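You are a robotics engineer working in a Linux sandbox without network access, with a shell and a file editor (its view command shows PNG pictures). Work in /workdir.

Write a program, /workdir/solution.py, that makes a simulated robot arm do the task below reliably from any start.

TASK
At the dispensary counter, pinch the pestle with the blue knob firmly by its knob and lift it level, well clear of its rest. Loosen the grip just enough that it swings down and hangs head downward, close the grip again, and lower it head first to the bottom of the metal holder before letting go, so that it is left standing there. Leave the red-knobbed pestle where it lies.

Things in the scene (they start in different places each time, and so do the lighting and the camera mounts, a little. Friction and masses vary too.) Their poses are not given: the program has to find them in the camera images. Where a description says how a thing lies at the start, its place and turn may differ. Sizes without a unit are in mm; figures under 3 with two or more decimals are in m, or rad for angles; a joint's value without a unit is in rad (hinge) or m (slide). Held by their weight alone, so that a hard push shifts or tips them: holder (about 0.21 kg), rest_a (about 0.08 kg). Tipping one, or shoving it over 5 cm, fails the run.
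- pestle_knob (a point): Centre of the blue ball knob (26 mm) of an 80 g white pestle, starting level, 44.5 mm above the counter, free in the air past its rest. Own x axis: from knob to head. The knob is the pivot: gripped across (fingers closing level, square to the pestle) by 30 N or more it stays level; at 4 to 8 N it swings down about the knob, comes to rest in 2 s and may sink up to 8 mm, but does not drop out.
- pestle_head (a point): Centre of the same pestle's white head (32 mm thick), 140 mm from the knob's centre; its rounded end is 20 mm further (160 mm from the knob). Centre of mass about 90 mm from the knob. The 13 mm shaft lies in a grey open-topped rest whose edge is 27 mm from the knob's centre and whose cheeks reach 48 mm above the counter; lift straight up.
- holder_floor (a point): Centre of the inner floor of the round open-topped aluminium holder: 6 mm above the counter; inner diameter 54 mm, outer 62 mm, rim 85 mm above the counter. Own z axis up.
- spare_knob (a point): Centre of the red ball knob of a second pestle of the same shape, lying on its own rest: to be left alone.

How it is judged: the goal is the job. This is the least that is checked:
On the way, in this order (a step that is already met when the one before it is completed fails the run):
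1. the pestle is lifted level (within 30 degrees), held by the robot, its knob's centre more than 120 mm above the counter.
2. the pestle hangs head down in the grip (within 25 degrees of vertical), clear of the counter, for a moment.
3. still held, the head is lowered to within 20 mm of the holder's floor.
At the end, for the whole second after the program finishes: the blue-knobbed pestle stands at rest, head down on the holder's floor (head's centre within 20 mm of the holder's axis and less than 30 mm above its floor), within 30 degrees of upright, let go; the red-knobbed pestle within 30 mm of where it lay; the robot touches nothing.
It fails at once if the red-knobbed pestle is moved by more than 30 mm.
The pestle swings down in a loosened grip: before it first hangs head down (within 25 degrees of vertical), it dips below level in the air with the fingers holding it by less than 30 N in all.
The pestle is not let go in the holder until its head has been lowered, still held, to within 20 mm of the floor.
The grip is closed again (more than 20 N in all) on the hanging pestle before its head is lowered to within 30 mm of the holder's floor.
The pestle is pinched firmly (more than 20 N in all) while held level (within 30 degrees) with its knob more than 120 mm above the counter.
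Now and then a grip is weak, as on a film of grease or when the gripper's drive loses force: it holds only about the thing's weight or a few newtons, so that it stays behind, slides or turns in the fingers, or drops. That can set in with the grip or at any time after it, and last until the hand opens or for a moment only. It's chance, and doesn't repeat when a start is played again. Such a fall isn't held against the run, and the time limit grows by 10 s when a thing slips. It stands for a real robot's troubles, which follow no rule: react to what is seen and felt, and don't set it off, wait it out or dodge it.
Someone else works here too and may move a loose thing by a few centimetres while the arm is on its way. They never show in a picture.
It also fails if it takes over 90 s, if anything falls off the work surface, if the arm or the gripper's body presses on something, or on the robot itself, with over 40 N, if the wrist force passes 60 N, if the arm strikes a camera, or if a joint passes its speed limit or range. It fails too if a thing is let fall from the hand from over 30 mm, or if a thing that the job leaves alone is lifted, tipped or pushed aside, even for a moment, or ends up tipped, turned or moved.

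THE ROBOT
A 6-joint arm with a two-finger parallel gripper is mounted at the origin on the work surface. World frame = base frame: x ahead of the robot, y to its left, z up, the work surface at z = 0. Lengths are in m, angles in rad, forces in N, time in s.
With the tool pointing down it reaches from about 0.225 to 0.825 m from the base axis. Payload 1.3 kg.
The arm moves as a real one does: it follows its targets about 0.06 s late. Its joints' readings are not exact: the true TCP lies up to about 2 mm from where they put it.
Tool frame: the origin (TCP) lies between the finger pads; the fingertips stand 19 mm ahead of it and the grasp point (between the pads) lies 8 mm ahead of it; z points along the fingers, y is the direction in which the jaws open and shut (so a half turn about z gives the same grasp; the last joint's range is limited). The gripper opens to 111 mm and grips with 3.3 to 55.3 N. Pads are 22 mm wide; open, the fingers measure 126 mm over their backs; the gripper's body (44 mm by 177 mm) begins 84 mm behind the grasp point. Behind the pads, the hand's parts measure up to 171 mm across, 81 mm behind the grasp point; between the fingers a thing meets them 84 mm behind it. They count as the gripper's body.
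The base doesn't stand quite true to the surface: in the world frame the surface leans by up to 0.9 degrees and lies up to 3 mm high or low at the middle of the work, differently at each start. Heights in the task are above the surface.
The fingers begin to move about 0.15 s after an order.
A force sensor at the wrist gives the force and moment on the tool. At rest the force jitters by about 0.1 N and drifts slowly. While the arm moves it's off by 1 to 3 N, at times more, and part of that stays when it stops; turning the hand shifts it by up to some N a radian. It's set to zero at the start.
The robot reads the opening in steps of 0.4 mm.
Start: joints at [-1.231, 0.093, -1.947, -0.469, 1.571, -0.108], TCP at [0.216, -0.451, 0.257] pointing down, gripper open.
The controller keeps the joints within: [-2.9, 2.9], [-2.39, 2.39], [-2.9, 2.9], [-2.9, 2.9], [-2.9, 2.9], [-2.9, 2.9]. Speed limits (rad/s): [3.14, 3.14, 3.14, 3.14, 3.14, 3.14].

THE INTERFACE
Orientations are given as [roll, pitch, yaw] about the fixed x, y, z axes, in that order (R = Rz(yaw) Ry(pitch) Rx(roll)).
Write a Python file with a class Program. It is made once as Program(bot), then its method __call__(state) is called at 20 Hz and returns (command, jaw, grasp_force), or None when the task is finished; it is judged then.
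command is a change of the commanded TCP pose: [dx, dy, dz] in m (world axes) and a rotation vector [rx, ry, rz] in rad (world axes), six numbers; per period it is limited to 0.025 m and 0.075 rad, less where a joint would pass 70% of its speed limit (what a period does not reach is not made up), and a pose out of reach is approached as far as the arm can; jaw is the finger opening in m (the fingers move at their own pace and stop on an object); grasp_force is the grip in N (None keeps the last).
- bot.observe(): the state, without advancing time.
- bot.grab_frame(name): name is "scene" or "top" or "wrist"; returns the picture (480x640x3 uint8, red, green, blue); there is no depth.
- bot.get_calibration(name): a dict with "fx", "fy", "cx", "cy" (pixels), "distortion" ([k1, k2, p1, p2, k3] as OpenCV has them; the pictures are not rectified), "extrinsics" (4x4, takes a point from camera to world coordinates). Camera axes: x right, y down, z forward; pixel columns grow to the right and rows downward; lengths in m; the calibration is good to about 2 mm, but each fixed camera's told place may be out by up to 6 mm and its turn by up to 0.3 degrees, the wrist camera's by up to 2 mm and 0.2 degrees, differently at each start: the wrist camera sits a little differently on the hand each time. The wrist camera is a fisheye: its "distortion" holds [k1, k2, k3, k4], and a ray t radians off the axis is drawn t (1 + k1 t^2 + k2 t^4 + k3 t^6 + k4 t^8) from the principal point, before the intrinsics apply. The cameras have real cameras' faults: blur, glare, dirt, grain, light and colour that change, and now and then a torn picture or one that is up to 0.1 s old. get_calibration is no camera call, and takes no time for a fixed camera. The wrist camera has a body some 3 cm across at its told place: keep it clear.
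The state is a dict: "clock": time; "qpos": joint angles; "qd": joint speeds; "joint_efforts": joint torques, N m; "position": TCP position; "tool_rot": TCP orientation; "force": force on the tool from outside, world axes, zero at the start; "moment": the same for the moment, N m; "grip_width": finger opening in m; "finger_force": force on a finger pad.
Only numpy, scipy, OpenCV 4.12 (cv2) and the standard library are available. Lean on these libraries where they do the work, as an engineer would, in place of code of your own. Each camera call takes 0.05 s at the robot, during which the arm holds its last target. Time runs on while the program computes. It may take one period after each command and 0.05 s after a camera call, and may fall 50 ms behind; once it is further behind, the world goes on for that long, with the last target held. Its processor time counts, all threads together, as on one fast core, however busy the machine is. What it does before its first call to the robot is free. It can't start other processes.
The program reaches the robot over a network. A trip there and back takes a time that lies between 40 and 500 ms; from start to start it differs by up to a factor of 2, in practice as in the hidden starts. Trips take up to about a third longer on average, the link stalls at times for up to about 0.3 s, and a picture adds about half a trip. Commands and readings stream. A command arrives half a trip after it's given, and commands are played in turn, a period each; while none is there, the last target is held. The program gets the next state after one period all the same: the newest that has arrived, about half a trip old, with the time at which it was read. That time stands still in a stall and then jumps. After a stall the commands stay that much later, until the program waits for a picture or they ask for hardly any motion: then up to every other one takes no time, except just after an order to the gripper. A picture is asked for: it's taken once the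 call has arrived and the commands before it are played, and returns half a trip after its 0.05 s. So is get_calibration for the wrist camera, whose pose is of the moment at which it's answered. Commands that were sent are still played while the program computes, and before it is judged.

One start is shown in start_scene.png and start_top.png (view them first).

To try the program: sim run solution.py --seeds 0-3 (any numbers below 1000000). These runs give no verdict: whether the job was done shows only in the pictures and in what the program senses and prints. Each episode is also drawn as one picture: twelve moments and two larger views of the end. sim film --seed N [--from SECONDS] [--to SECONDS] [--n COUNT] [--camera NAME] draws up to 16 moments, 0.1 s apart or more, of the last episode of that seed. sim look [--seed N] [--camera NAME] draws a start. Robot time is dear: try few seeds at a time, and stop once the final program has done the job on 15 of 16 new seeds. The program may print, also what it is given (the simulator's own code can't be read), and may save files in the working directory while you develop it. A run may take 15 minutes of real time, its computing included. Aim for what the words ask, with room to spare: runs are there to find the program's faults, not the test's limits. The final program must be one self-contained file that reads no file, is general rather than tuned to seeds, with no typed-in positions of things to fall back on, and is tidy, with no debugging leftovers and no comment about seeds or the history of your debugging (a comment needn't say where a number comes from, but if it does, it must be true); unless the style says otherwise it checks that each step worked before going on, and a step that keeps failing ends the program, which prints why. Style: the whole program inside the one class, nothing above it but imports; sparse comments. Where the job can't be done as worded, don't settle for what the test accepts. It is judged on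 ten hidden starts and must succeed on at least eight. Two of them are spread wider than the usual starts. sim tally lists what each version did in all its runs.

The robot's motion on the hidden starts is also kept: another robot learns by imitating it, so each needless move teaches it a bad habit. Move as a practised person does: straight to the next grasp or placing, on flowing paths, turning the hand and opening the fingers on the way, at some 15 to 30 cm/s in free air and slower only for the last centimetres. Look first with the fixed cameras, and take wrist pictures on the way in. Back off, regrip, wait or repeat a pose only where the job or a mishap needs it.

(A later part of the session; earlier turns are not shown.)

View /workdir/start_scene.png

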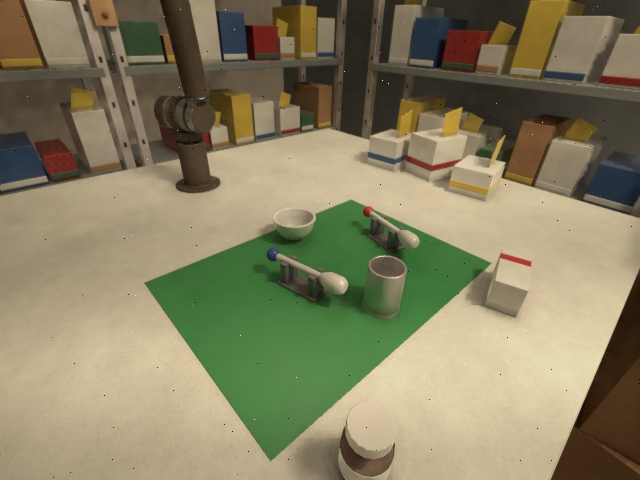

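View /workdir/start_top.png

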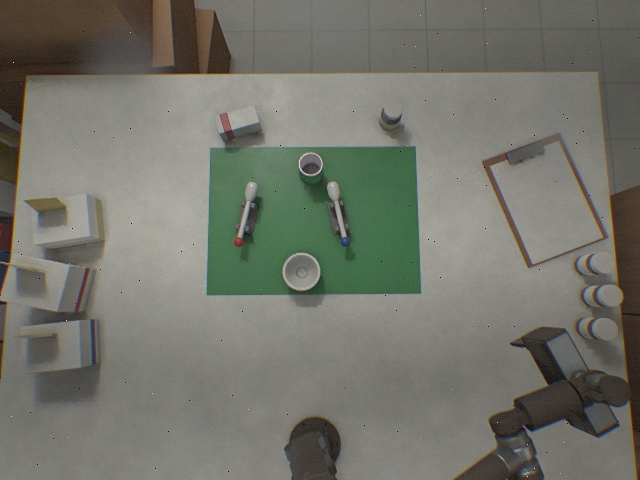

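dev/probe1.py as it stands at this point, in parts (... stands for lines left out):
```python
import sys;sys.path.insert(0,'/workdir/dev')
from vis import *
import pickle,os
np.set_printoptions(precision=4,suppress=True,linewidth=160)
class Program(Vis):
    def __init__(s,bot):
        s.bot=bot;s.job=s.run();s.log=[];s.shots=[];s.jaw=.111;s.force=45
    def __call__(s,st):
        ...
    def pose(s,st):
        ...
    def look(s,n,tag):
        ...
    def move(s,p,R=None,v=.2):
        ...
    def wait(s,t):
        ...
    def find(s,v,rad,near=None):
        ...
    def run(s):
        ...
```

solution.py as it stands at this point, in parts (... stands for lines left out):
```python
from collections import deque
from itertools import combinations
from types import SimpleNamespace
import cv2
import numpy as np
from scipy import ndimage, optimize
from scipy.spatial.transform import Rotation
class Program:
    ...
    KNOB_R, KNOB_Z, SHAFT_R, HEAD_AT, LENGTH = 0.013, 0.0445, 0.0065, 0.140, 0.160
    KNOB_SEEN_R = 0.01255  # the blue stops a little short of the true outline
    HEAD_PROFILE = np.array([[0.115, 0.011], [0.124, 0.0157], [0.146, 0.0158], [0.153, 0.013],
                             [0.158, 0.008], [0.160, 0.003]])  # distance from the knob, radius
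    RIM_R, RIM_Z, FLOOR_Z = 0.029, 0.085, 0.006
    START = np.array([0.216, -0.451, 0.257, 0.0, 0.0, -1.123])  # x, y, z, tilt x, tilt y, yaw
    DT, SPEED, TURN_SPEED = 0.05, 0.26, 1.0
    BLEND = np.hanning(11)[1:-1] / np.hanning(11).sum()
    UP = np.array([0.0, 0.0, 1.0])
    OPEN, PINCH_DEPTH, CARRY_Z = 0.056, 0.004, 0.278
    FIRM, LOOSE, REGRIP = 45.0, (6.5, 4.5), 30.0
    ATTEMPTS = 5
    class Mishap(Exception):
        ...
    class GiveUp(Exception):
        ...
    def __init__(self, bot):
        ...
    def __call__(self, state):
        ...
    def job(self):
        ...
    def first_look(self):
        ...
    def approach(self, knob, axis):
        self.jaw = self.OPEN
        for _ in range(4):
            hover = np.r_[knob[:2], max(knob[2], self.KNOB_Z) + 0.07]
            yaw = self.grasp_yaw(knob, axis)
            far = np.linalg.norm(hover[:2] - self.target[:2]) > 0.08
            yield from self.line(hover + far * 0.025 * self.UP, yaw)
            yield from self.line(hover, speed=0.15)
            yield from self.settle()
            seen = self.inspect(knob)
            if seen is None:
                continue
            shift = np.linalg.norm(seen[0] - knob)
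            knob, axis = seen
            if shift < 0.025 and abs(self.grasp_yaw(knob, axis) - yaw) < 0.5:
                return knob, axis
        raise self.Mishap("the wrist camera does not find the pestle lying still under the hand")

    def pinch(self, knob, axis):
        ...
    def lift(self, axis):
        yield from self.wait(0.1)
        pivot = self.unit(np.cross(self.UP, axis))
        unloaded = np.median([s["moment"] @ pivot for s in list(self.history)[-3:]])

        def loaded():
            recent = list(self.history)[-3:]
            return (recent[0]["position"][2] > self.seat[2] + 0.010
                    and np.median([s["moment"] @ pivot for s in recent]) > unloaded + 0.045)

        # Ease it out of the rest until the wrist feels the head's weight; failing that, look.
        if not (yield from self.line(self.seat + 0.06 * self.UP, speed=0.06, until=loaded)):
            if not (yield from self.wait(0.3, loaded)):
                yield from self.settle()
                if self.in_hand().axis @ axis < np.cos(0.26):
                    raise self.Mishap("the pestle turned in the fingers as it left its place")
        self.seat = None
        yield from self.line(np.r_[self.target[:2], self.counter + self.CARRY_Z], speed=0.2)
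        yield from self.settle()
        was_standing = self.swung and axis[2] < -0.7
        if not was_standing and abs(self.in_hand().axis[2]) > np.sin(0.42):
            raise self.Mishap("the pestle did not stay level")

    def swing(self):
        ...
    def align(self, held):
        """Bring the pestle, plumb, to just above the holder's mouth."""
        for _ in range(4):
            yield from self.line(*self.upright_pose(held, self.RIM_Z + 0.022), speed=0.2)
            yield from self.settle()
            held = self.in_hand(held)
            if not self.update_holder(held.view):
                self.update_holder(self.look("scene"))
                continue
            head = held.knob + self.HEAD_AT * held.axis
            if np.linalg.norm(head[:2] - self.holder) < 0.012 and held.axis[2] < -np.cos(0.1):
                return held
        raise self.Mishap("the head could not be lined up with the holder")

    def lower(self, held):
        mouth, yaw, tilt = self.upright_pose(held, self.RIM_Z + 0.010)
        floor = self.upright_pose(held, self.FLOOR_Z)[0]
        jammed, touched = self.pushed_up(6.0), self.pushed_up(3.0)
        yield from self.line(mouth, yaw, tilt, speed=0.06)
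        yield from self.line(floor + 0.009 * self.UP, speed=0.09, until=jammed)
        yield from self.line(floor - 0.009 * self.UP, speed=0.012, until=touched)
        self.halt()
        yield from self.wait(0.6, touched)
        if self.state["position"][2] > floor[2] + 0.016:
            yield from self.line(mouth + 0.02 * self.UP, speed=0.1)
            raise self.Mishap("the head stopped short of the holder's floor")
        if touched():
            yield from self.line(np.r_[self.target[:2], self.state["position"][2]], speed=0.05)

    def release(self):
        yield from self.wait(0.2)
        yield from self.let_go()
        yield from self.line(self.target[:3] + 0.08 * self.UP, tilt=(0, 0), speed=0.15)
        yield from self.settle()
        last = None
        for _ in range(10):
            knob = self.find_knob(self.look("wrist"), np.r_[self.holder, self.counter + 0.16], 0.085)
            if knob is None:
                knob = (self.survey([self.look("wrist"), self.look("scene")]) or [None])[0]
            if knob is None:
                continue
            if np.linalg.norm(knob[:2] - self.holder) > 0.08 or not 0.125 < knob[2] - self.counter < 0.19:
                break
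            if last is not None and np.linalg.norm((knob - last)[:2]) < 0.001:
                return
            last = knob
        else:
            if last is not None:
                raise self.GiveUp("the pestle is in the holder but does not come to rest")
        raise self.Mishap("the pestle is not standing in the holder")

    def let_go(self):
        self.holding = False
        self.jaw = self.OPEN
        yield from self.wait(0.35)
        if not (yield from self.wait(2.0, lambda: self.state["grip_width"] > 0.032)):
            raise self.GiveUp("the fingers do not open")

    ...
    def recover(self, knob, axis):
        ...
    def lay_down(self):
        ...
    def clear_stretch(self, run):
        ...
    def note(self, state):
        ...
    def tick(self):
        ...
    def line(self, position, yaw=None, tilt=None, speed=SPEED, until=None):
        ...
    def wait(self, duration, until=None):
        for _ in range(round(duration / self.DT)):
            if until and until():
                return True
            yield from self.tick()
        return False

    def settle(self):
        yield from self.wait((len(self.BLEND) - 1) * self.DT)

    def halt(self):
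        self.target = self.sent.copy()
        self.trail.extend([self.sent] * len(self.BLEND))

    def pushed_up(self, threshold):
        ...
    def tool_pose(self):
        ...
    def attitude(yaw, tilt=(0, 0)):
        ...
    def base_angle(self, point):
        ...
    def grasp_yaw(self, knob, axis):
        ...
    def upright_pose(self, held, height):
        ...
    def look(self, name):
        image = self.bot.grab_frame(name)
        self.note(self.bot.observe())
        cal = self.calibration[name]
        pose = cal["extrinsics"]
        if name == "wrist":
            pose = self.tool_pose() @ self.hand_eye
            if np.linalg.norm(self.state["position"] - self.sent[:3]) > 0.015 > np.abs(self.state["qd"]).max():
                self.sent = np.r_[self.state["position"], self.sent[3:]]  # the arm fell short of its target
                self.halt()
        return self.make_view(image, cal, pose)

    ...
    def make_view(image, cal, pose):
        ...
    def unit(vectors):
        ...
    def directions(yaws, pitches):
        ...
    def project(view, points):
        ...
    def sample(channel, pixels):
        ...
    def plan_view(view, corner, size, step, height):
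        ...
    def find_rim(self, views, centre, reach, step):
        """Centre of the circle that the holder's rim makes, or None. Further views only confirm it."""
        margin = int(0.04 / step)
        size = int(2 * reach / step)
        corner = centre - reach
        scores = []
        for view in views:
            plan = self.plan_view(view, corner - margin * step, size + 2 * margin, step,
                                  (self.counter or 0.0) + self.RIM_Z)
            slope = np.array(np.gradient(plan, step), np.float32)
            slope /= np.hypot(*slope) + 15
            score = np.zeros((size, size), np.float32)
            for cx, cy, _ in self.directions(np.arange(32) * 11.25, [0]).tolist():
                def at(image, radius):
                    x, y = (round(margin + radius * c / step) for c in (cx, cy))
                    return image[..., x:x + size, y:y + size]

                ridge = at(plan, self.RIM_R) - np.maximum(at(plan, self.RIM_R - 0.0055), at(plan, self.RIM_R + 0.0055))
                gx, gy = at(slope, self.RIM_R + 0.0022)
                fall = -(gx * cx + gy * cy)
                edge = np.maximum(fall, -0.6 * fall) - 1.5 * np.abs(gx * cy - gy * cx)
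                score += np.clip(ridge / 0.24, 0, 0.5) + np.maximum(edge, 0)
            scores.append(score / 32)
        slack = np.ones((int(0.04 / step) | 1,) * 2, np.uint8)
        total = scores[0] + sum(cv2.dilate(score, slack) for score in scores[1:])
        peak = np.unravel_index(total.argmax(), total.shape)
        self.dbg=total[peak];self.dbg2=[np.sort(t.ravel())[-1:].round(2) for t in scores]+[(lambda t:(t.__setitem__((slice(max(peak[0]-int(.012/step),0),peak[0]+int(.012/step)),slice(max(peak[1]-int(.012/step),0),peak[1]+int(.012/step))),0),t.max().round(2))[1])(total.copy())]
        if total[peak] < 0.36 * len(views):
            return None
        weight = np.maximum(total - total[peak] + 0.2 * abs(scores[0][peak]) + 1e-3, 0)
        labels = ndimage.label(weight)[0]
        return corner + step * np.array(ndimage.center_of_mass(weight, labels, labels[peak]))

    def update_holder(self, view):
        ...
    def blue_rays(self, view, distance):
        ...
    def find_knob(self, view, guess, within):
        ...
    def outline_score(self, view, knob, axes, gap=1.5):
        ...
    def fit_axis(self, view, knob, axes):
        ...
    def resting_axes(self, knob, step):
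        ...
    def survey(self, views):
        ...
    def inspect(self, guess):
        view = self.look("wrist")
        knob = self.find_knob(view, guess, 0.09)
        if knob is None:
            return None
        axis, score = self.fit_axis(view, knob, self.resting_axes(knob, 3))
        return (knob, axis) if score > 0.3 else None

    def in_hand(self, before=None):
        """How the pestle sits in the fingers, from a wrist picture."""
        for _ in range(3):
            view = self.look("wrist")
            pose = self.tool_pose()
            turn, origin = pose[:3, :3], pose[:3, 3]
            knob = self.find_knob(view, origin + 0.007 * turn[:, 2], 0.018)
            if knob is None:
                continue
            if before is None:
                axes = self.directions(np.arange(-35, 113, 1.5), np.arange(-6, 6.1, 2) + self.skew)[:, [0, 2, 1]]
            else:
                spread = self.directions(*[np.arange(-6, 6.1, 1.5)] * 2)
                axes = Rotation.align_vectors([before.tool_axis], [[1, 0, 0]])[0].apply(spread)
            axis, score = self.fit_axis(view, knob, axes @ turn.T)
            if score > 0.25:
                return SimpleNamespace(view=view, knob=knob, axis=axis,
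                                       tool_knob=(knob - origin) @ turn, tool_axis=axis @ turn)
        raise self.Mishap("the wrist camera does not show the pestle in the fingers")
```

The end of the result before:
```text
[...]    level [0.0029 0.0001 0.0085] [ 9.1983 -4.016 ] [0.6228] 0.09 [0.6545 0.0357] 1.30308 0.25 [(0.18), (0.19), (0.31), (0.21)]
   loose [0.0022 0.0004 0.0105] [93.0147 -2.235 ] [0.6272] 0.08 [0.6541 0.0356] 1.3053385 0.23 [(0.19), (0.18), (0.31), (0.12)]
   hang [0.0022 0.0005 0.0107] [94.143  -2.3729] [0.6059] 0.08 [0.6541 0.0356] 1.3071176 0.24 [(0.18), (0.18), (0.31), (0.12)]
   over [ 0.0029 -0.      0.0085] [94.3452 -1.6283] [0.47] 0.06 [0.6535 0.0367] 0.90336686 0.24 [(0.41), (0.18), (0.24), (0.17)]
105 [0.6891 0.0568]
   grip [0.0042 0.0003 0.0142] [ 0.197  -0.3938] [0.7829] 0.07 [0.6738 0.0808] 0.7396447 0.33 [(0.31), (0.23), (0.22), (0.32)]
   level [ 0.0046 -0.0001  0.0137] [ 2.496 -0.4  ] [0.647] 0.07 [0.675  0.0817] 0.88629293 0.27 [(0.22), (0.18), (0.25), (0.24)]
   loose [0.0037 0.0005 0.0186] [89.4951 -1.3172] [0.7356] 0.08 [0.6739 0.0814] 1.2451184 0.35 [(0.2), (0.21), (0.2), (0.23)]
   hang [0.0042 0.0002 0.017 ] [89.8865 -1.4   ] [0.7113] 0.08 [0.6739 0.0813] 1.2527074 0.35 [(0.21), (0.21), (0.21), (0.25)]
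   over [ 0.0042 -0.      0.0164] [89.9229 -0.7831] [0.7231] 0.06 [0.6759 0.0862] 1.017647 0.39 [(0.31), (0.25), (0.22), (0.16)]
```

```bash
cd /workdir; sed -i '/self.dbg/d; s/total\[peak\] < 0.36/total[peak] < 0.52/' solution.py
cat > dev/trace.py <<'E'
import sys,pickle,time
sys.path.insert(0,'/workdir')
import numpy as np, solution
np.set_printoptions(precision=4,suppress=True,linewidth=200)
class Traced(solution.Program):
    def __init__(s,bot):
        super().__init__(bot);s.log=[];s.shots=[];s.phase='';s.count={}
        for n in 'approach pinch lift swing align lower release recover lay_down'.split():
            def w(*a,f=getattr(s,n),n=n):
                s.phase=n;s.t0=s.state['clock'];s.count[n]=s.count.get(n,0)+1;print('%.1f %s'%(s.state['clock'],n),end=' | ')
                return (yield from f(*a))
            setattr(s,n,w)
    def tamper(s,out): return out
    def __call__(s,st):
        out=super().__call__(st)
        if out is not None: out=s.tamper(out)
        s.log.append(dict(st,phase=s.phase,sent=s.sent.copy(),jaw=s.jaw,gf=s.force))
        if out is None:
            name='/workdir/data/r_%d.pkl'%int(abs(s.log[0]['position'][0]*1e7+s.holder[0]*1e7)%100000)
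            pickle.dump((s.log,s.shots,s.calibration,s.hand_eye),open(name,'wb'));print(name,'counter',s.counter)
        return out
    def make_view(s,im,cal,pose):
        s.shots.append(dict(im=im,cal=cal,pose=pose,st=s.state,phase=s.phase));return solution.Program.make_view(im,cal,pose)
    def in_hand(s,b=None):
        h=super().in_hand(b);a=h.tool_axis
        print('\n   held',h.tool_knob*1000,np.degrees([np.arctan2(a[2],a[0]),a[1]]).round(1),s.outline_score(h.view,h.knob,h.axis[None]).round(2),'head',h.knob+.14*h.axis,end=' ');return h
    def update_holder(s,v):
        r=super().update_holder(v);print('holder',r,s.holder,end=' ');return r
    def inspect(s,g):
        r=super().inspect(g);print('\n   inspect',g,r,end=' ');return r
    def find_knob(s,*a):
        r=super().find_knob(*a)
        if s.phase=='release':print('\n   end',r if r is None else r-np.r_[s.holder,s.counter],end=' ')
        return r
E
cat > dev/run.py <<'E'
import sys;sys.path.insert(0,'/workdir/dev')
import importlib.util as u
sp=u.spec_from_file_location('tr','/workdir/dev/trace.py');m=u.module_from_spec(sp);sp.loader.exec_module(m)
class Program(m.Traced): pass
E
sim run dev/run.py --seeds 4-7
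```

```text
seed 4: ran (23.67 s, 0.06 s of it while the program computed)
  peaks (forces smoothed over 0.04 s; joint_speed as a share of its limit): {'wrist_N': 11.03, 'joint_speed': 0.19}
  printed:
    1.1 approach | 
       inspect [ 0.519  -0.2336  0.0549] (array([ 0.5243, -0.2384,  0.0461]), array([ 0.9153, -0.3849, -0.1188])) 3.9 pinch | 5.9 lift | 
       held [-0.4494  0.5252  5.2363] [ 1.8 -2.4] [0.47] head [ 0.6547 -0.287   0.2696] 8.9 swing | 
       held [ 0.7209 -0.0115  4.629 ] [85.7 -0.6] [0.74] head [ 0.5359 -0.2413  0.136 ] holder True [ 0.6511 -0.1054] 12.0 align | 
       held [ 1.3007 -0.1088  3.348 ] [80.5 -4.5] [0.47] head [ 0.6667 -0.105   0.1303] holder True [ 0.6481 -0.1124] 
       held [ 1.588  -0.3162  2.7988] [86.1 -0.8] [0.57] head [ 0.6327 -0.1163  0.1297] holder True [ 0.6498 -0.1031] 
       held [ 1.4744 -0.2701  2.7495] [86.4 -0.9] [0.48] head [ 0.6503 -0.1015  0.1276] holder True [ 0.65   -0.1029] 16.4 lower | 19.4 release | 
       end [-0.0492  0.0123  0.1547] 
       end [-0.0486  0.0123  0.1555] The pestle stands in the holder.
    /workdir/data/r_21747.pkl counter 0.0008100347794874063
seed 5: ran (24.77 s, 0.05 s of it while the program computed)
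  peaks (forces smoothed over 0.04 s; joint_speed as a share of its limit): {'wrist_N': 10.24, 'joint_speed': 0.25}
  printed:
    1.5 approach | 
       inspect [0.411  0.1161 0.0445] (array([0.4143, 0.1145, 0.0458]), array([ 0.9794, -0.201 , -0.0209])) 5.1 pinch | 7.1 lift | 
       held [-1.8701  0.8891  5.5343] [ 1.  -0.4] [0.8] head [0.5493 0.087  0.2709] 10.2 swing | 
       held [-1.7401  0.9233  6.1876] [84.3 -0.2] [0.68] head [0.4268 0.1118 0.1345] holder True [ 0.634  -0.0509] 13.2 align | 
       held [-0.2287  0.3503  2.509 ] [84.4 -0.6] [0.61] head [ 0.6359 -0.0538  0.1306] holder True [ 0.6392 -0.0481] 15.6 lower | 18.6 release | 
       end None 
       end [-0.024   0.0335  0.1554] 
       end [-0.0244  0.0335  0.1544] The pestle stands in the holder.
    /workdir/data/r_69160.pkl counter 0.0006333196057931034
seed 6: ran (23.85 s, 0.07 s of it while the program computed)
  peaks (forces smoothed over 0.04 s; joint_speed as a share of its limit): {'wrist_N': 13.17, 'joint_speed': 0.34}
  printed:
    0.9 approach | 
       inspect [ 0.4293 -0.1337  0.0516] (array([ 0.431 , -0.1337,  0.0469]), array([ 0.9938, -0.1115, -0.    ])) 3.7 pinch | 5.6 lift | 
       held [-3.5122  2.1244  8.6202] [-1.7 -2.1] [0.71] head [ 0.5665 -0.1454  0.2748] 8.4 swing | 
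       held [-1.0784  1.2023  5.6392] [86.9 -0.4] [0.54] head [ 0.4383 -0.1338  0.1352] holder True [0.4866 0.075 ] 11.3 align | 
       held [0.9721 0.5802 1.5642] [81.3  3.3] [0.39] head [0.5021 0.0648 0.1336] holder True [0.4835 0.0721] 
       held [-0.5724  0.8751  4.3288] [86.9 -0.1] [0.42] head [0.4698 0.0796 0.127 ] holder True [0.4832 0.0762] 
       held [1.0712 0.3728 1.1461] [83.4 -2.7] [0.41] head [0.4946 0.0833 0.1319] holder True [0.4836 0.0705] 
       held [-0.026   0.8296  3.4124] [85.9 -0.4] [0.49] head [0.4758 0.0654 0.127 ] holder True [0.484  0.0739] 16.9 lower | 19.7 release | 
       end [-0.0439  0.0071  0.1603] 
       end [-0.0434  0.0071  0.161 ] The pestle stands in the holder.
    /workdir/data/r_66157.pkl counter 0.0012096916100410096
seed 7: ran (22.53 s, 0.06 s of it while the program computed)
  peaks (forces smoothed over 0.04 s; joint_speed as a share of its limit): {'wrist_N': 11.45, 'joint_speed': 0.25}
  printed:
    1.2 approach | 
       inspect [0.3928 0.1613 0.0542] (array([0.3905, 0.1663, 0.0446]), array([ 0.9997, -0.0209,  0.014 ])) 4.9 pinch | 6.9 lift | 
       held [-1.0194  0.0273  4.2313] [0.9 0.4] [0.76] head [0.5291 0.1626 0.2718] 9.7 swing | 
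       held [-1.5213  0.0316  4.6227] [85.8 -0. ] [0.54] head [0.3998 0.1665 0.1344] holder True [0.6682 0.0915] 12.7 align | 
       held [-0.3392 -0.6119  1.573 ] [86.2  0. ] [0.67] head [0.6696 0.088  0.1292] holder True [0.6683 0.0934] 15.1 lower | 17.9 release | 
       end [-0.0341  0.0274  0.1575] 
       end [-0.0328  0.0274  0.1603] 
       end [-0.0324  0.0274  0.1609] The pestle stands in the holder.
    /workdir/data/r_45057.pkl counter 2.75440509051178e-05
seed 4 drawn, picture: /workdir/pics/film_16_4.png
seed 5 drawn, picture: /workdir/pics/film_16_5.png
seed 6 drawn, picture: /workdir/pics/film_16_6.png
seed 7 drawn, picture: /workdir/pics/film_16_7.png
4 run
```

```bash
cd /workdir; cat > dev/t4.py <<'E'
import pickle,numpy as np,cv2,sys
np.set_printoptions(precision=3,suppress=True,linewidth=200)
T=[]
for f in (21747,66157):
    log,sh,_,_=pickle.load(open(f'data/r_{f}.pkl','rb'))
    r=[cv2.resize(s['im'][170:330,260:420],None,fx=2.4,fy=2.4,interpolation=cv2.INTER_CUBIC) for s in sh if s['phase'] in('swing','align')]
    for s in sh: print(s['phase'],s['st']['clock'],s['st']['qd'])
    T.append(np.hstack(r+[r[0]*0]*(5-len(r))))
cv2.imwrite('pics/t.png',np.vstack(T)[...,::-1])
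for l in log:
    if l['phase'] in('lower','release'): print('%.2f'%l['clock'],l['sent'][:3]*1000,l['position']*1000,l['force'].round(1),l['finger_force'],l['grip_width'],l['jaw'])
E
python3 dev/t4.py
```

View /workdir/pics/t.png

View /workdir/pics/film_16_6.png

```text
 0.65 [-0.002  0.023 -0.029  0.035 -0.001 -0.002]
 1.125 [ 0.002 -0.013  0.015 -0.017  0.002 -0.001]
approach 3.9 [-0.019  0.005 -0.017  0.    -0.003 -0.001]
lift 8.8833 [-0.     0.004 -0.004  0.005  0.007  0.   ]
swing 12.0083 [-0.     0.001  0.    -0.001 -0.002  0.   ]
align 13.9167 [ 0.032 -0.001 -0.     0.001  0.124 -0.001]
align 15.2083 [ 0.026 -0.001 -0.001  0.002 -0.002  0.001]
align 16.45 [ 0.001 -0.015 -0.009 -0.004  0.005 -0.001]
release 21.6667 [-0.    -0.    -0.     0.001  0.    -0.001]
release 22.2333 [-0.001 -0.    -0.     0.001 -0.001  0.001]
 0.5667 [ 0.002 -0.027  0.035 -0.045  0.003  0.   ]
 0.95 [ 0.001  0.011 -0.012  0.019 -0.003 -0.   ]
approach 3.6667 [-0.022  0.008 -0.001 -0.005 -0.012 -0.001]
lift 8.3917 [-0.001  0.002  0.011 -0.004  0.006 -0.013]
swing 11.2917 [ 0.    -0.001  0.001  0.001 -0.001  0.   ]
align 13.4 [-0.003  0.001 -0.    -0.     0.015 -0.   ]
align 14.575 [ 0.016 -0.001 -0.003  0.003  0.03  -0.001]
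align 15.8 [-0.031 -0.009 -0.008 -0.003  0.002  0.004]
align 16.875 [-0.001  0.006  0.004  0.002 -0.011  0.   ]
release 21.9667 [-0.001  0.002 -0.002  0.002 -0.001 -0.001]
release 22.4 [-0.     0.002 -0.003  0.     0.001 -0.001]
16.43 [482.679  71.078 269.405] [480.77   75.598 271.137] [-1.3  0.3 -2.2] 30.00004045665264 0.024704 0.0
16.94 [482.716  71.158 269.188] [483.053  70.988 270.011] [-1.1 -0.1 -1.3] 29.999996200203896 0.024704 0.0
16.99 [482.809  71.357 268.648] [483.107  70.963 269.98 ] [-1.2 -0.2 -1.5] 29.99997340142727 0.024704 0.0
17.04 [482.979  71.72  267.664] [483.151  70.892 269.956] [-1.2 -0.4 -1.6] 29.999975860118866 0.024704 0.0
17.05 [483.225  72.247 266.149] [483.156  70.887 269.953] [-1.2 -0.3 -1.4] 29.999841079115868 0.024704 0.0
17.05 [483.519  72.876 264.052] [483.156  70.887 269.953] [-1.2 -0.3 -1.4] 29.999841079115868 0.024704 0.0
17.05 [483.812  73.505 261.373] [483.156  70.887 269.953] [-1.2 -0.3 -1.4] 29.999841079115868 0.024704 0.0
17.23 [484.059  74.032 258.165] [483.204  70.851 269.911] [-1.2 -0.  -1.5] 29.999859184026718 0.024704 0.0
17.29 [484.228  74.395 254.514] [483.212  70.843 269.912] [-1.4  0.  -1.5] 30.000033974647522 0.024704 0.0
17.34 [484.321  74.594 250.503] [483.211  70.842 269.906] [-1.3  0.  -1.5] 30.000037103891373 0.024704 0.0
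17.39 [484.358  74.674 246.234] [483.206  70.854 269.901] [-1.2  0.1 -1.5] 29.999858289957047 0.024704 0.0
17.45 [484.367  74.692 241.827] [483.322  70.838 269.927] [-1.6 -0.  -2. ] 29.999978095293045 0.024704 0.0
17.50 [484.367  74.692 237.383] [484.778  71.286 270.586] [ 0.1  0.6 -1.7] 29.999861419200897 0.024704 0.0
17.52 [484.367  74.692 232.938] [485.821  71.716 271.124] [ 0.1 -0.1 -1. ] 30.00023379921913 0.024704 0.0
17.57 [484.367  74.692 228.494] [486.977  72.733 270.485] [ 0.1 -0.3 -0.9] 29.999904111027718 0.024704 0.0
17.63 [484.367  74.692 224.05 ] [486.38   73.874 266.601] [-1.8  0.2 -2.2] 29.999987483024597 0.024704 0.0
17.68 [484.367  74.692 219.605] [486.156  75.07  263.629] [-2.   0.5 -3.2] 29.99988980591297 0.024704 0.0
17.70 [484.367  74.692 215.161] [486.246  75.468 262.819] [-0.9  0.5 -2. ] 29.99983750283718 0.024704 0.0
17.75 [484.367  74.692 210.716] [486.495  76.338 260.455] [-0.8  0.1 -1. ] 29.99992847442627 0.024704 0.0
17.83 [484.367  74.692 206.272] [486.83   77.127 254.741] [-1.2  0.3 -1.2] 29.999854937195778 0.024704 0.0
17.88 [484.367  74.692 201.827] [486.698  77.323 250.336] [-0.3  0.1 -0.7] 29.99999798834324 0.024704 0.0
17.92 [484.367  74.692 197.383] [486.698  77.353 247.345] [-1.1 -1.1 -0.9] 30.000001564621925 0.024704 0.0
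17.97 [484.367  74.692 193.012] [486.555  77.387 242.616] [-1.4 -0.3 -0.8] 29.999948367476463 0.024704 0.0
18.03 [484.367  74.692 188.909] [486.083  76.879 235.821] [-1.   0.4 -1.7] 29.999984800815582 0.024704 0.0
18.08 [484.367  74.692 185.311] [485.756  76.517 230.78 ] [-1.1 -0.4 -1.4] 29.999993294477463 0.024704 0.0
18.13 [484.367  74.692 182.412] [485.556  76.201 225.943] [-0.6 -0.7 -1.2] 29.999964237213135 0.024704 0.0
18.16 [484.367  74.692 180.286] [485.493  76.059 223.576] [-1.1 -1.4 -1.6] 29.999957531690598 0.024704 0.0
18.18 [484.367  74.692 178.858] [485.454  75.954 222.007] [-1.1 -1.3 -1.2] 29.999915957450867 0.024704 0.0
18.23 [484.367  74.692 177.937] [485.336  75.681 217.328] [-1.4 -0.2 -1.8] 29.999995082616806 0.024704 0.0
18.35 [484.367  74.692 177.283] [485.139  75.205 205.834] [-1.9 -0.5 -1.2] 29.9999488145113 0.024704 0.0
18.40 [484.367  74.692 176.702] [485.098  75.089 201.307] [-0.4 -0.3 -0.6] 30.000009164214134 0.024704 0.0
18.43 [484.367  74.692 176.121] [485.066  75.033 198.302] [-1.   0.1 -1.4] 30.000000670552254 0.024704 0.0
18.48 [484.367  74.692 175.541] [484.995  74.968 193.854] [-1.2 -0.3 -1.2] 29.9999488145113 0.024704 0.0
18.52 [484.367  74.692 174.96 ] [484.907  74.928 190.305] [-1.   1.2 -1. ] 29.999953508377075 0.024704 0.0
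18.57 [484.367  74.692 174.379] [484.787  74.896 186.457] [-0.9  0.2 -1.8] 29.999920427799225 0.024704 0.0
18.63 [484.367  74.692 173.799] [484.696  74.881 182.852] [-1.3 -0.  -1.7] 30.000037997961044 0.024704 0.0
18.68 [484.367  74.692 173.218] [484.701  74.883 180.671] [-1.1 -0.3 -1.4] 30.000023245811462 0.024704 0.0
18.74 [484.367  74.692 172.637] [484.795  74.893 179.097] [-1.  -0.1 -1.5] 30.00004716217518 0.024704 0.0
18.79 [484.367  74.692 172.057] [484.915  74.897 178.336] [-1.4  0.2 -0.9] 30.00011757016182 0.024704 0.0
18.84 [484.367  74.692 171.476] [485.022  74.905 177.821] [-1.4  0.2 -1.1] 29.999991729855537 0.024704 0.0
18.89 [484.367  74.692 170.895] [485.075  74.908 177.333] [-1.5 -0.1 -1.5] 29.99999038875103 0.024704 0.0
18.89 [484.367  74.692 170.315] [485.075  74.908 177.333] [-1.5 -0.1 -1.5] 29.99999038875103 0.024704 0.0
18.94 [484.367  74.692 169.734] [485.066  74.907 176.775] [-1.5  0.2 -1.2] 30.000086277723312 0.024704 0.0
19.02 [484.367  74.692 169.154] [485.005  74.905 175.859] [-1.5  0.1 -1.3] 30.000008940696716 0.024704 0.0
19.07 [484.367  74.692 168.573] [484.979  74.903 175.25 ] [-1.3  0.4 -1.3] 30.000053197145462 0.024704 0.0
19.14 [484.367  74.692 167.992] [484.951  74.903 174.339] [-1.6  0.2 -1.5] 30.00002145767212 0.024704 0.0
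19.19 [484.367  74.692 167.412] [484.935  74.901 173.734] [-1.4  0.3 -1.1] 30.000042244791985 0.024704 0.0
19.24 [484.367  74.692 166.831] [484.923  74.902 173.134] [-1.2  0.2 -1.6] 29.99991685152054 0.024704 0.0
19.25 [484.367  74.692 166.25 ] [484.92   74.903 173.032] [-1.3  0.3 -1.7] 30.000001564621925 0.024704 0.0
19.30 [484.367  74.692 165.67 ] [485.112  74.891 172.674] [-1.2  0.4 -0.3] 29.999907910823822 0.024704 0.0
19.39 [484.367  74.692 165.089] [485.885  74.838 172.564] [-1.2  0.1  1.5] 29.999949038028717 0.024704 0.0
19.43 [484.367  74.692 164.508] [486.213  74.817 172.501] [-0.9 -0.1  2.8] 29.999893382191658 0.024704 0.0
19.48 [484.367  74.692 164.546] [486.612  74.783 172.436] [-1.1  0.1  3.8] 30.000049620866776 0.024704 0.0
19.52 [484.367  74.692 164.721] [486.943  74.762 172.381] [-1.5  0.   4.9] 29.99996781349182 0.024704 0.0
19.57 [484.367  74.692 165.155] [487.345  74.729 172.316] [-1.3  0.1  6.7] 30.00003755092621 0.024704 0.0
19.64 [484.367  74.692 165.948] [487.932  74.689 172.253] [-1.4  0.2  7.7] 30.0 0.024704 0.0
19.69 [484.367  74.692 167.099] [488.375  74.65  172.216] [-1.3  0.3  8.8] 29.99984845519066 0.024704 0.0
19.73 [484.367  74.692 168.472] [488.739  74.627 172.187] [-1.2 -0.1  9.4] 29.99994456768036 0.024704 0.0
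19.78 [484.367  74.692 169.845] [489.178  74.589 172.151] [-1.  -0.1  9.9] 29.999875277280807 0.024704 0.0
19.85 [484.367  74.692 170.996] [489.759  74.544 172.103] [-1.1  0.2 10.8] 29.99981425702572 0.024704 0.0
19.89 [484.367  74.692 171.789] [490.127  74.514 172.075] [-1.5  0.1 11.7] 29.999918192625046 0.024704 0.056
19.93 [484.367  74.692 172.223] [490.366  74.495 172.056] [-1.3  0.4 11.8] 29.99991461634636 0.024704 0.056
19.98 [484.367  74.692 172.398] [490.361  74.491 172.057] [-1.5  0.2 11.8] 29.99992311000824 0.024704 0.056
20.04 [484.367  74.692 172.436] [490.377  74.493 172.057] [-1.3  0.3 12. ] 29.999895617365837 0.024704 0.056
20.07 [484.367  74.692 172.436] [490.341  74.497 172.051] [-1.2  0.4 12.3] 29.999902546405792 0.024704 0.056
20.12 [484.367  74.692 172.436] [490.079  74.529 172.031] [-1.3  0.1 13.4] 29.999850690364838 0.024704 0.056
20.15 [484.367  74.692 172.436] [489.837  74.545 172.013] [-1.   0.6 14.3] 29.99987058341503 0.024704 0.056
20.15 [484.367  74.692 172.436] [489.837  74.545 172.013] [-1.   0.6 14.3] 29.99987058341503 0.024704 0.056
20.15 [484.367  74.692 172.436] [489.837  74.545 172.013] [-1.   0.6 14.3] 29.99987058341503 0.024704 0.056
20.34 [484.367  74.692 172.436] [487.128  74.796 172.168] [-1.7  0.3 10.1] 29.9998889118433 0.024704 0.056
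20.40 [484.367  74.692 172.436] [486.77   74.806 172.105] [0.1 0.4 6. ] 1.6327697942324448 0.02509 0.056
20.44 [484.367  74.692 172.436] [483.564  74.699 168.454] [-1.   1.2 -0.8] 0.0 0.02895 0.056
20.49 [484.367  74.692 172.575] [482.219  74.587 167.376] [-3.1  0.7 -2. ] 0.0 0.035512 0.056
20.53 [484.367  74.692 173.216] [484.663  74.748 170.182] [-0.1  0.1  2.8] 0.0 0.041688 0.056
20.57 [484.367  74.692 174.81 ] [483.928  74.916 169.4  ] [ 0.2 -0.5  2.7] 0.0 0.047092 0.056
20.62 [484.367  74.692 177.719] [482.153  74.957 167.094] [-2.6 -0.  -3.2] 0.0 0.052882 0.056
20.70 [484.367  74.692 182.082] [484.088  74.929 170.1  ] [-1.  -0.1  1. ] 0.0 0.055584 0.056
20.74 [484.367  74.692 187.762] [482.92   74.872 168.816] [-1.8 -0.1 -1.4] 0.0 0.055584 0.056
20.79 [484.367  74.692 194.393] [483.591  75.052 169.633] [-1.3  0.  -0.6] 0.0 0.05597 0.056
20.82 [484.367  74.692 201.527] [483.957  74.936 170.44 ] [-1.   0.   0.9] 0.0 0.05597 0.056
20.88 [484.367  74.692 208.8  ] [483.386  74.97  170.205] [-1.7 -0.  -0.5] 0.0 0.05597 0.056
20.92 [484.367  74.692 216.072] [483.517  74.955 170.386] [-1.3  0.3 -0.4] 0.0 0.05597 0.056
20.97 [484.367  74.692 223.345] [483.694  74.939 171.139] [-1.7  0.5 -0.4] 0.0 0.05597 0.056
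21.02 [484.367  74.692 230.479] [483.724  75.056 172.324] [-1.5 -0.  -0.9] 0.0 0.05597 0.056
21.07 [484.367  74.692 237.11 ] [483.726  75.018 174.391] [-1.  -0.1 -1.5] 0.0 0.05597 0.056
21.09 [484.367  74.692 242.789] [483.752  75.048 175.386] [-0.6 -0.2 -0.2] 0.0 0.05597 0.056
21.14 [484.367  74.692 247.153] [483.9    75.036 179.393] [-2.  -0.1 -1.2] 0.0 0.05597 0.056
21.23 [484.367  74.692 250.062] [484.343  75.041 189.255] [-0.6  1.3 -1.7] 0.0 0.05597 0.056
21.28 [484.367  74.692 251.656] [484.702  74.869 197.755] [-1.4  1.1 -1.7] 0.0 0.05597 0.056
21.33 [484.367  74.692 252.297] [484.93   74.825 205.388] [-0.9  1.  -0.9] 0.0 0.05597 0.056
21.38 [484.367  74.692 252.436] [485.029  74.736 212.932] [-0.3  0.9 -0.1] 0.0 0.05597 0.056
21.43 [484.367  74.692 252.436] [485.017  74.62  220.275] [-1.   1.  -0.9] 0.0 0.05597 0.056
```

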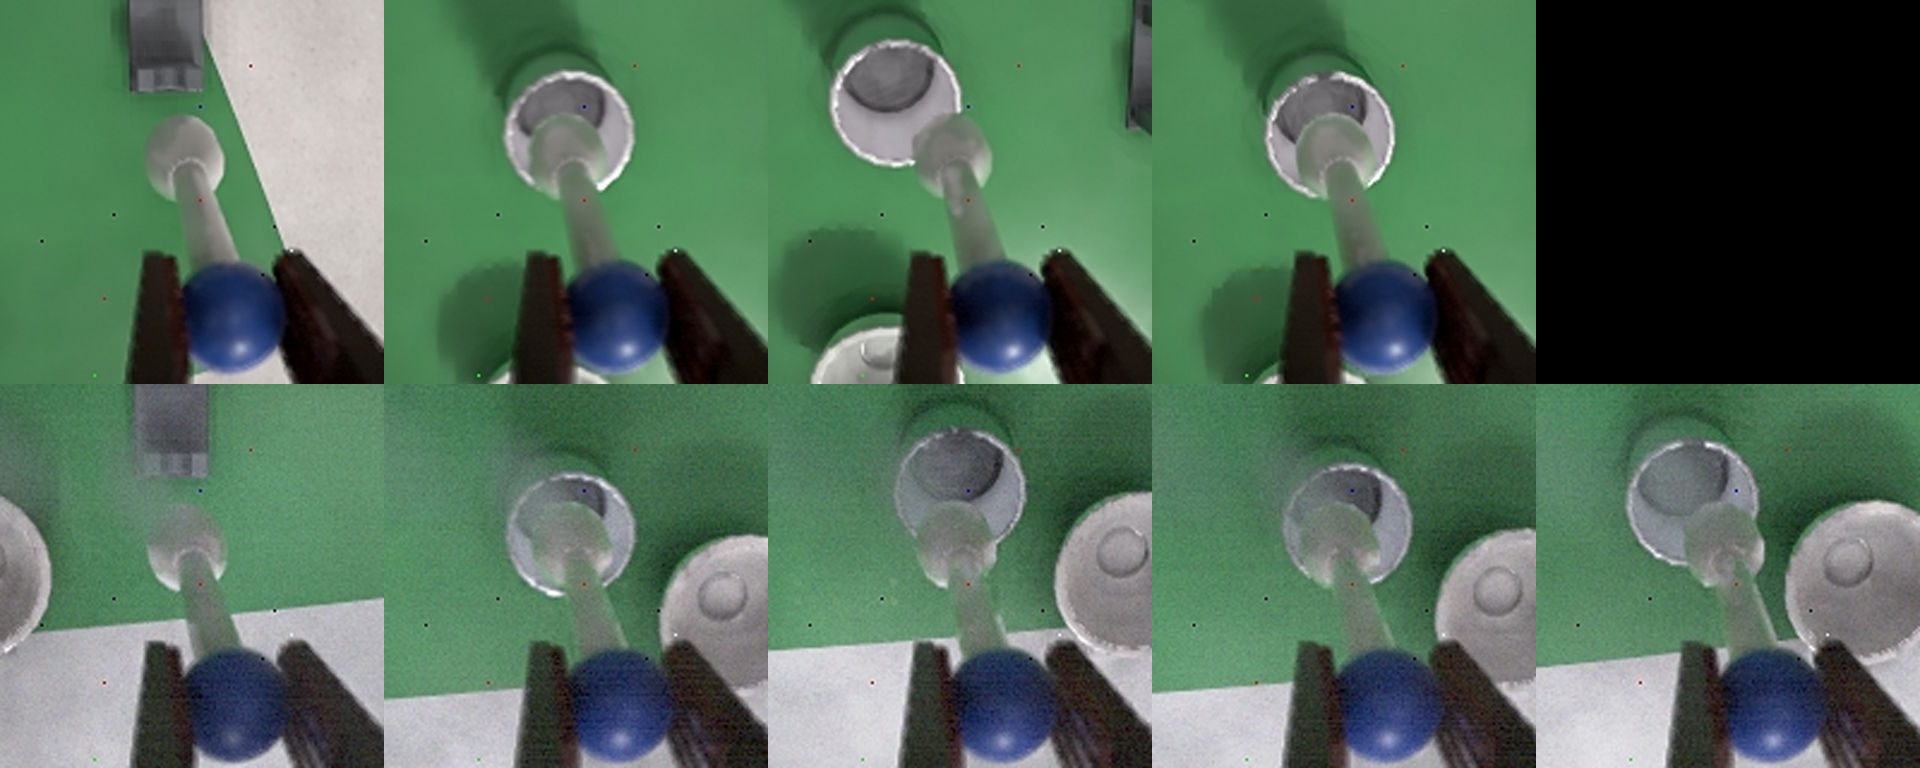

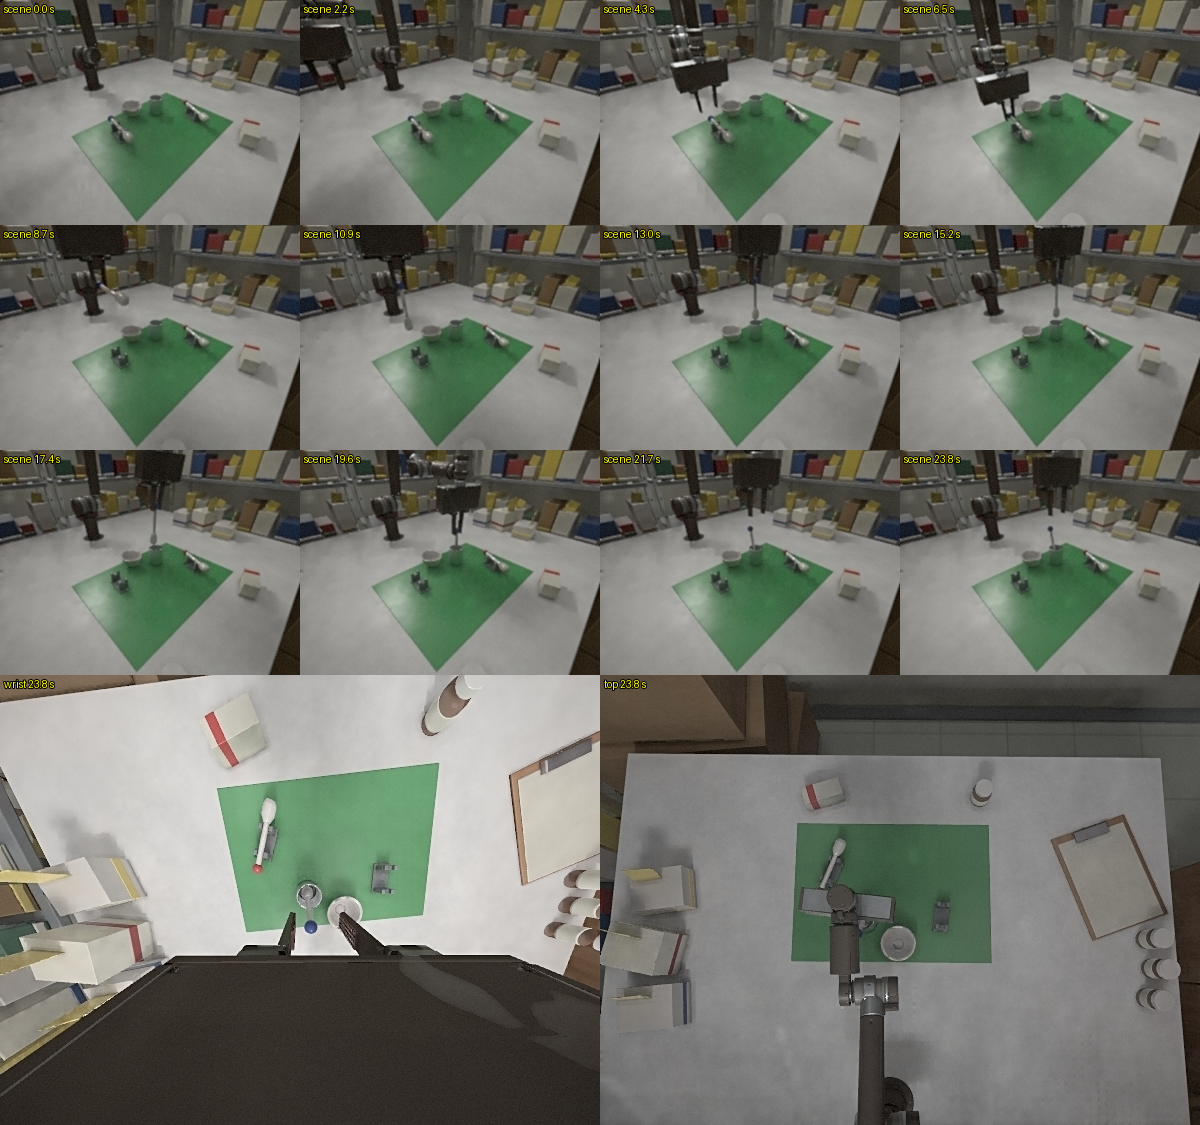

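```bash
cd /workdir; python3 - <<'E'
s=open('solution.py').read()
def rep(a,b):
    global s
    assert s.count(a)==1,a
    s=s.replace(a,b)
rep("""            yield from self.line(hover, speed=0.15)
            yield from self.settle()
""","""            yield from self.arrive(hover, speed=0.15)
""")
rep("""        yield from self.line(np.r_[self.target[:2], self.counter + self.CARRY_Z], speed=0.2)
        yield from self.settle()
        was""","""        yield from self.arrive(np.r_[self.target[:2], self.counter + self.CARRY_Z], speed=0.22)
        was""")
rep("""            yield from self.line(*self.upright_pose(held, self.RIM_Z + 0.022), speed=0.2)
            yield from self.settle()
            held = self.in_hand(held)
""","""            yield from self.arrive(*self.upright_pose(held, self.RIM_Z + 0.022), speed=0.22)
            held = self.in_hand(held.tool_axis)  # the head's outline is lost against the holder
""")
rep("""< 0.012 and held.axis[2] < -np.cos(0.1):""","< 0.015:")
rep("""    def settle(self):
""","""    def arrive(self, position, yaw=None, tilt=None, speed=SPEED):
        \"\"\"Move and come gently to rest, so that the arm does not sway in the next picture.\"\"\"
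        way = position - self.target[:3]
        yield from self.line(position - min(np.linalg.norm(way), 0.012) * self.unit(way), yaw, tilt, speed)
        yield from self.line(position, speed=0.06)
        yield from self.settle()

    def settle(self):
""")
rep("""        image = self.bot.grab_frame(name)
        self.note(self.bot.observe())
""","""        for _ in range(3):
            image = self.bot.grab_frame(name)
            self.note(self.bot.observe())
            if name != "wrist" or np.abs(self.state["qd"]).max() < 0.06:
                break
""")
rep("""    def in_hand(self, before=None):
        \"\"\"How the pestle sits in the fingers, from a wrist picture.\"\"\"
""","""    def in_hand(self, tool_axis=None):
        \"\"\"How the pestle sits in the fingers, from a wrist picture; only its knob if the axis is given.\"\"\"
""")
a=s.index("            if before is None:");b=s.index("            if score > 0.25:")
s=s[:a]+"""            if tool_axis is None:
                axes = self.directions(np.arange(-35, 113, 1.5), np.arange(-6, 6.1, 2) + self.skew)[:, [0, 2, 1]]
                axis, score = self.fit_axis(view, knob, axes @ turn.T)
            else:
                axis, score = turn @ tool_axis, 1.0
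"""+s[b:]
rep("""np.r_[self.target[:2], self.state["position"][2]], speed=0.05)""","""np.r_[self.target[:2], self.state["position"][2] + 0.001], speed=0.05)""")
rep("speed=0.012, until=touched","speed=0.011, until=touched")
a=s.index("        last = None\n");b=s.index("    def let_go")
s=s[:a]+'''        last = None
        for _ in range(10):
            view = self.look("wrist")
            knob = self.find_knob(view, np.r_[self.holder, self.counter + 0.16], 0.085)
            if knob is None:
                knob = (self.survey([view, self.look("scene")]) or [None])[0]
            if knob is None:
                continue
            if np.linalg.norm(knob[:2] - self.holder) > 0.08 or not 0.125 < knob[2] - self.counter < 0.19:
                raise self.Mishap("the pestle is not standing in the holder")
            if last is not None and np.linalg.norm(np.cross(self.unit(knob - view.eye), knob - last)) < 0.0008:
                return
            last = knob
        raise self.GiveUp("the pestle could not be seen at rest in the holder")

'''+s[b:]
open('solution.py','w').write(s)
E
mk(){ cat > dev/$1.py <<E
import importlib.util as u, numpy as np
sp=u.spec_from_file_location('tr','/workdir/dev/trace.py');m=u.module_from_spec(sp);sp.loader.exec_module(m)
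class Program(m.Traced):
    mode=0;n=0
    def __call__(s,st):
        if s.mode==1 and st['finger_force']>1: st=dict(st,finger_force=s.force)
        return super().__call__(st)
    def tamper(s,out):
        c,j,f=out
        if s.mode==0 and ($2): s.mode=$3;print('INJECT',s.state['clock'])
        if s.mode==1:
            f=3.3
            if j>0: s.mode=9
        if s.mode==2:
            j=.033;s.n+=1
            if s.n>7: s.mode=9
        return c,j,f
E
}
mk fA "s.phase=='pinch' and j==0" 1
mk fB "s.phase=='lift' and s.sent[2]>.13" 1
mk fC "s.phase=='swing' and s.state['clock']>s.t0+1.5" 2
mk fD "s.phase=='lower' and s.sent[2]<.22" 2
mk fE "s.phase=='align' and s.state['clock']>s.t0+.4" 2
sim run dev/fA.py --seeds 8; sim run dev/fB.py --seeds 9; sim run dev/fC.py --seeds 10; sim run dev/fD.py --seeds 11
```

```text
seed 8: ran (31.17 s, 0.05 s of it while the program computed)
  peaks (forces smoothed over 0.04 s; joint_speed as a share of its limit): {'wrist_N': 10.5, 'joint_speed': 0.34}; upsets: ['holder was moved 16 mm at 14.4 s']
  printed:
    1.1 approach | 
       inspect [ 0.4798 -0.1216  0.0422] (array([ 0.4786, -0.1166,  0.0457]), array([0.9736, 0.2283, 0.007 ])) 4.3 pinch | INJECT 5.3917
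    6.1 lift | 
       held [-0.1013 -0.5225  3.9976] [33.9  0.5] [0.74] head [ 0.5921 -0.0903  0.0273] 8.4 s: the pestle turned in the fingers as it left its place
    8.4 recover | 10.7 approach | 
       inspect [ 0.4786 -0.1166  0.0451] (array([ 0.5294, -0.1047,  0.0535]), array([ 0.9533,  0.189 , -0.2354])) 
       inspect [ 0.5294 -0.1047  0.0535] (array([ 0.5271, -0.1053,  0.0516]), array([ 0.952 ,  0.1958, -0.2353])) 13.7 pinch | 15.5 lift | 
       held [ 0.4496 -0.2998  1.6439] [16.4 -0. ] [0.68] head [ 0.6593 -0.0777  0.2374] 18.4 swing | 
       held [ 2.0088 -0.7425  0.2772] [89.1  0.1] [0.48] head [ 0.5318 -0.1036  0.1389] holder True [0.6588 0.036 ] 21.5 align | 
       held [ 1.8323 -0.7269  0.6728] [89.1  0.1] [0.51] head [0.6591 0.0357 0.1277] holder True [0.6573 0.0396] 23.8 lower | 27.0 release | 
       end [-0.0433  0.0121  0.1573] 
       end [-0.0427  0.0122  0.1584] The pestle stands in the holder.
    /workdir/data/r_3116.pkl counter 0.0005884748075443563
seed 8 drawn, picture: /workdir/pics/film_17_8.png
1 run
seed 9: ran (64.86 s, 0.06 s of it while the program computed)
  peaks (forces smoothed over 0.04 s; joint_speed as a share of its limit): {'wrist_N': 9.04, 'joint_speed': 0.56}; upsets: ['holder was moved 22 mm at 40.6 s']
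  printed:
    1.5 approach | 
       inspect [0.4279 0.1524 0.0445] (array([0.4196, 0.1515, 0.0447]), array([ 0.9934,  0.1114, -0.0279])) 5.5 pinch | 7.4 lift | INJECT 8.9333
    
       held [0.1963 0.8009 5.1142] [94.3  0.2] [0.47] head [0.4098 0.1493 0.1337] 10.8 s: the pestle did not stay level
    10.8 recover | 11.2 lay_down | 17.3 approach | 
       inspect [ 0.2962 -0.0916  0.0131] (array([ 0.2945, -0.0945,  0.0104]), array([0.0535, 0.9944, 0.0907])) 18.7 pinch | 21.0 lift | 
       held [4.4567 1.0178 9.2229] [ 0.2 -2. ] [0.4] head [0.2985 0.0504 0.2682] 24.2 swing | 
       held [ 4.4686  1.1146 11.121 ] [108.3   7.8] [0.43] head [ 0.3132 -0.1343  0.1359] holder True [0.688  0.0484] 27.4 align | 
       held [5.1065 0.7896 9.2056] [108.3   7.8] [0.29] head [0.6885 0.0484 0.1298] holder False [0.688  0.0484] holder True [0.6853 0.0517] 
       held [5.0486 0.802  9.3786] [108.3   7.8] [0.27] head [0.6856 0.0521 0.1248] holder False [0.6853 0.0517] holder True [0.6851 0.0516] 
       held [5.2371 0.6803 8.7959] [108.3   7.8] [0.27] head [0.6856 0.0521 0.1285] holder False [0.6851 0.0516] holder True [0.6851 0.0516] 
       held [5.2165 0.6686 8.8148] [108.3   7.8] [0.27] head [0.6851 0.0521 0.128 ] holder False [0.6851 0.0516] holder True [0.6851 0.0516] 36.4 s: the head could not be lined up with the holder
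    36.4 recover | 36.8 lay_down | 43.5 approach | 
       inspect [ 0.4509 -0.1646  0.0131] (array([ 0.4609, -0.1632,  0.0166]), array([0.891, 0.454, 0.007])) 44.9 pinch | 47.1 lift | 
       held [-2.0353  0.8956  9.9154] [ 1.4 -1.2] [0.81] head [ 0.5831 -0.0983  0.265 ] 50.5 swing | 
       held [-1.7509  0.8526 10.7329] [85.4 -0.1] [0.74] head [ 0.4705 -0.1586  0.1286] holder True [0.6706 0.0377] 53.7 align | 
       held [-0.9839  0.5493  8.6594] [85.4 -0.1] [0.57] head [0.6717 0.0394 0.1296] holder True [0.6701 0.0433] 56.9 lower | 60.2 release | 
       end [-0.0474  0.008   0.1475] 
       end [-0.0507  0.0058  0.1375] The pestle stands in the holder.
    /workdir/data/r_22686.pkl counter 9.298925446697692e-05
seed 9 drawn, picture: /workdir/pics/film_18_9.png
1 run
seed 10: ran (36.62 s)
  peaks (forces smoothed over 0.04 s; joint_speed as a share of its limit): {'wrist_N': 10.91, 'joint_speed': 0.3}
  printed:
    1.2 approach | 
       inspect [ 0.5612 -0.1325  0.0469] (array([ 0.5601, -0.1353,  0.0435]), array([ 0.9998, -0.007 , -0.0209])) 4.5 pinch | 6.5 lift | 
       held [ 1.5324 -1.6316  3.5059] [6.2 0.4] [0.54] head [ 0.7011 -0.1355  0.259 ] 9.6 swing | INJECT 11.325
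    12.4 s: the knob slipped out of the fingers
    12.4 recover | 15.6 approach | 
       inspect [ 0.3888 -0.1176  0.019 ] (array([ 0.3852, -0.1201,  0.0107]), array([ 0.9984, -0.0523,  0.0209])) 17.7 pinch | 19.8 lift | 
       held [ 0.83   -0.9708 10.6199] [0.7 0.8] [0.8] head [ 0.5258 -0.1282  0.2654] 23.0 swing | 
       held [ 1.5497 -1.0047 11.4017] [85.3 -0.1] [0.62] head [ 0.3993 -0.1185  0.1275] holder True [ 0.647  -0.0117] 26.1 align | 
       held [ 2.7592 -1.665   8.3971] [85.3 -0.1] [0.38] head [ 0.6492 -0.0073  0.1299] holder True [ 0.6467 -0.0081] 29.3 lower | 32.3 release | 
       end [-0.0356  0.0216  0.1596] 
       end [-0.035   0.0212  0.1606] The pestle stands in the holder.
    /workdir/data/r_3445.pkl counter -0.0005070816066155212
seed 10 drawn, picture: /workdir/pics/film_19_10.png
1 run
seed 11: ran (40.83 s, 0.12 s of it while the program computed)
  peaks (forces smoothed over 0.04 s; joint_speed as a share of its limit): {'wrist_N': 13.97, 'joint_speed': 0.38}
  printed:
    1.1 approach | 
       inspect [ 0.3652 -0.2158  0.0418] (array([ 0.3693, -0.2144,  0.0401]), array([ 0.6617, -0.7443, -0.0903])) 3.6 pinch | 5.5 lift | 
       held [-1.3968  1.2503  7.9971] [ 0.6 -2. ] [0.39] head [ 0.4642 -0.3151  0.2664] 8.4 swing | 
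       held [-0.1998  0.7382  6.9669] [85.3 -1.1] [0.49] head [ 0.3792 -0.2212  0.1303] holder True [0.6284 0.1189] 11.3 align | 
       held [0.3178 0.7168 6.053 ] [85.3 -1.1] [0.51] head [0.6294 0.1175 0.1264] holder True [0.6264 0.1252] 14.3 lower | INJECT 15.1083
    16.2 s: the knob slipped out of the fingers
    16.2 recover | 16.6 lay_down | 21.9 approach | 
       inspect [0.5787 0.1207 0.1526] (array([0.584 , 0.1187, 0.158 ]), array([ 0.3023,  0.014 , -0.9531])) 24.3 pinch | 26.1 lift | 
       held [-0.2712  0.4821  5.1644] [73.4 -0.8] [0.57] head [0.6239 0.1221 0.083 ] 29.2 swing | 
       held [-0.1458  0.5143  5.1929] [78.6 -0.8] [0.6] head [0.6119 0.1213 0.1338] holder True [0.6199 0.1225] 32.1 align | 
       held [0.0596 0.3497 4.8804] [78.6 -0.8] [0.46] head [0.6207 0.1231 0.1261] holder True [0.6202 0.1227] 33.7 lower | 36.8 release | 
       end [-0.0301 -0.025   0.1623] 
       end [-0.0298 -0.025   0.1626] The pestle stands in the holder.
    /workdir/data/r_65801.pkl counter -0.0022085313152688107
seed 11 drawn, picture: /workdir/pics/film_20_11.png
1 run
```

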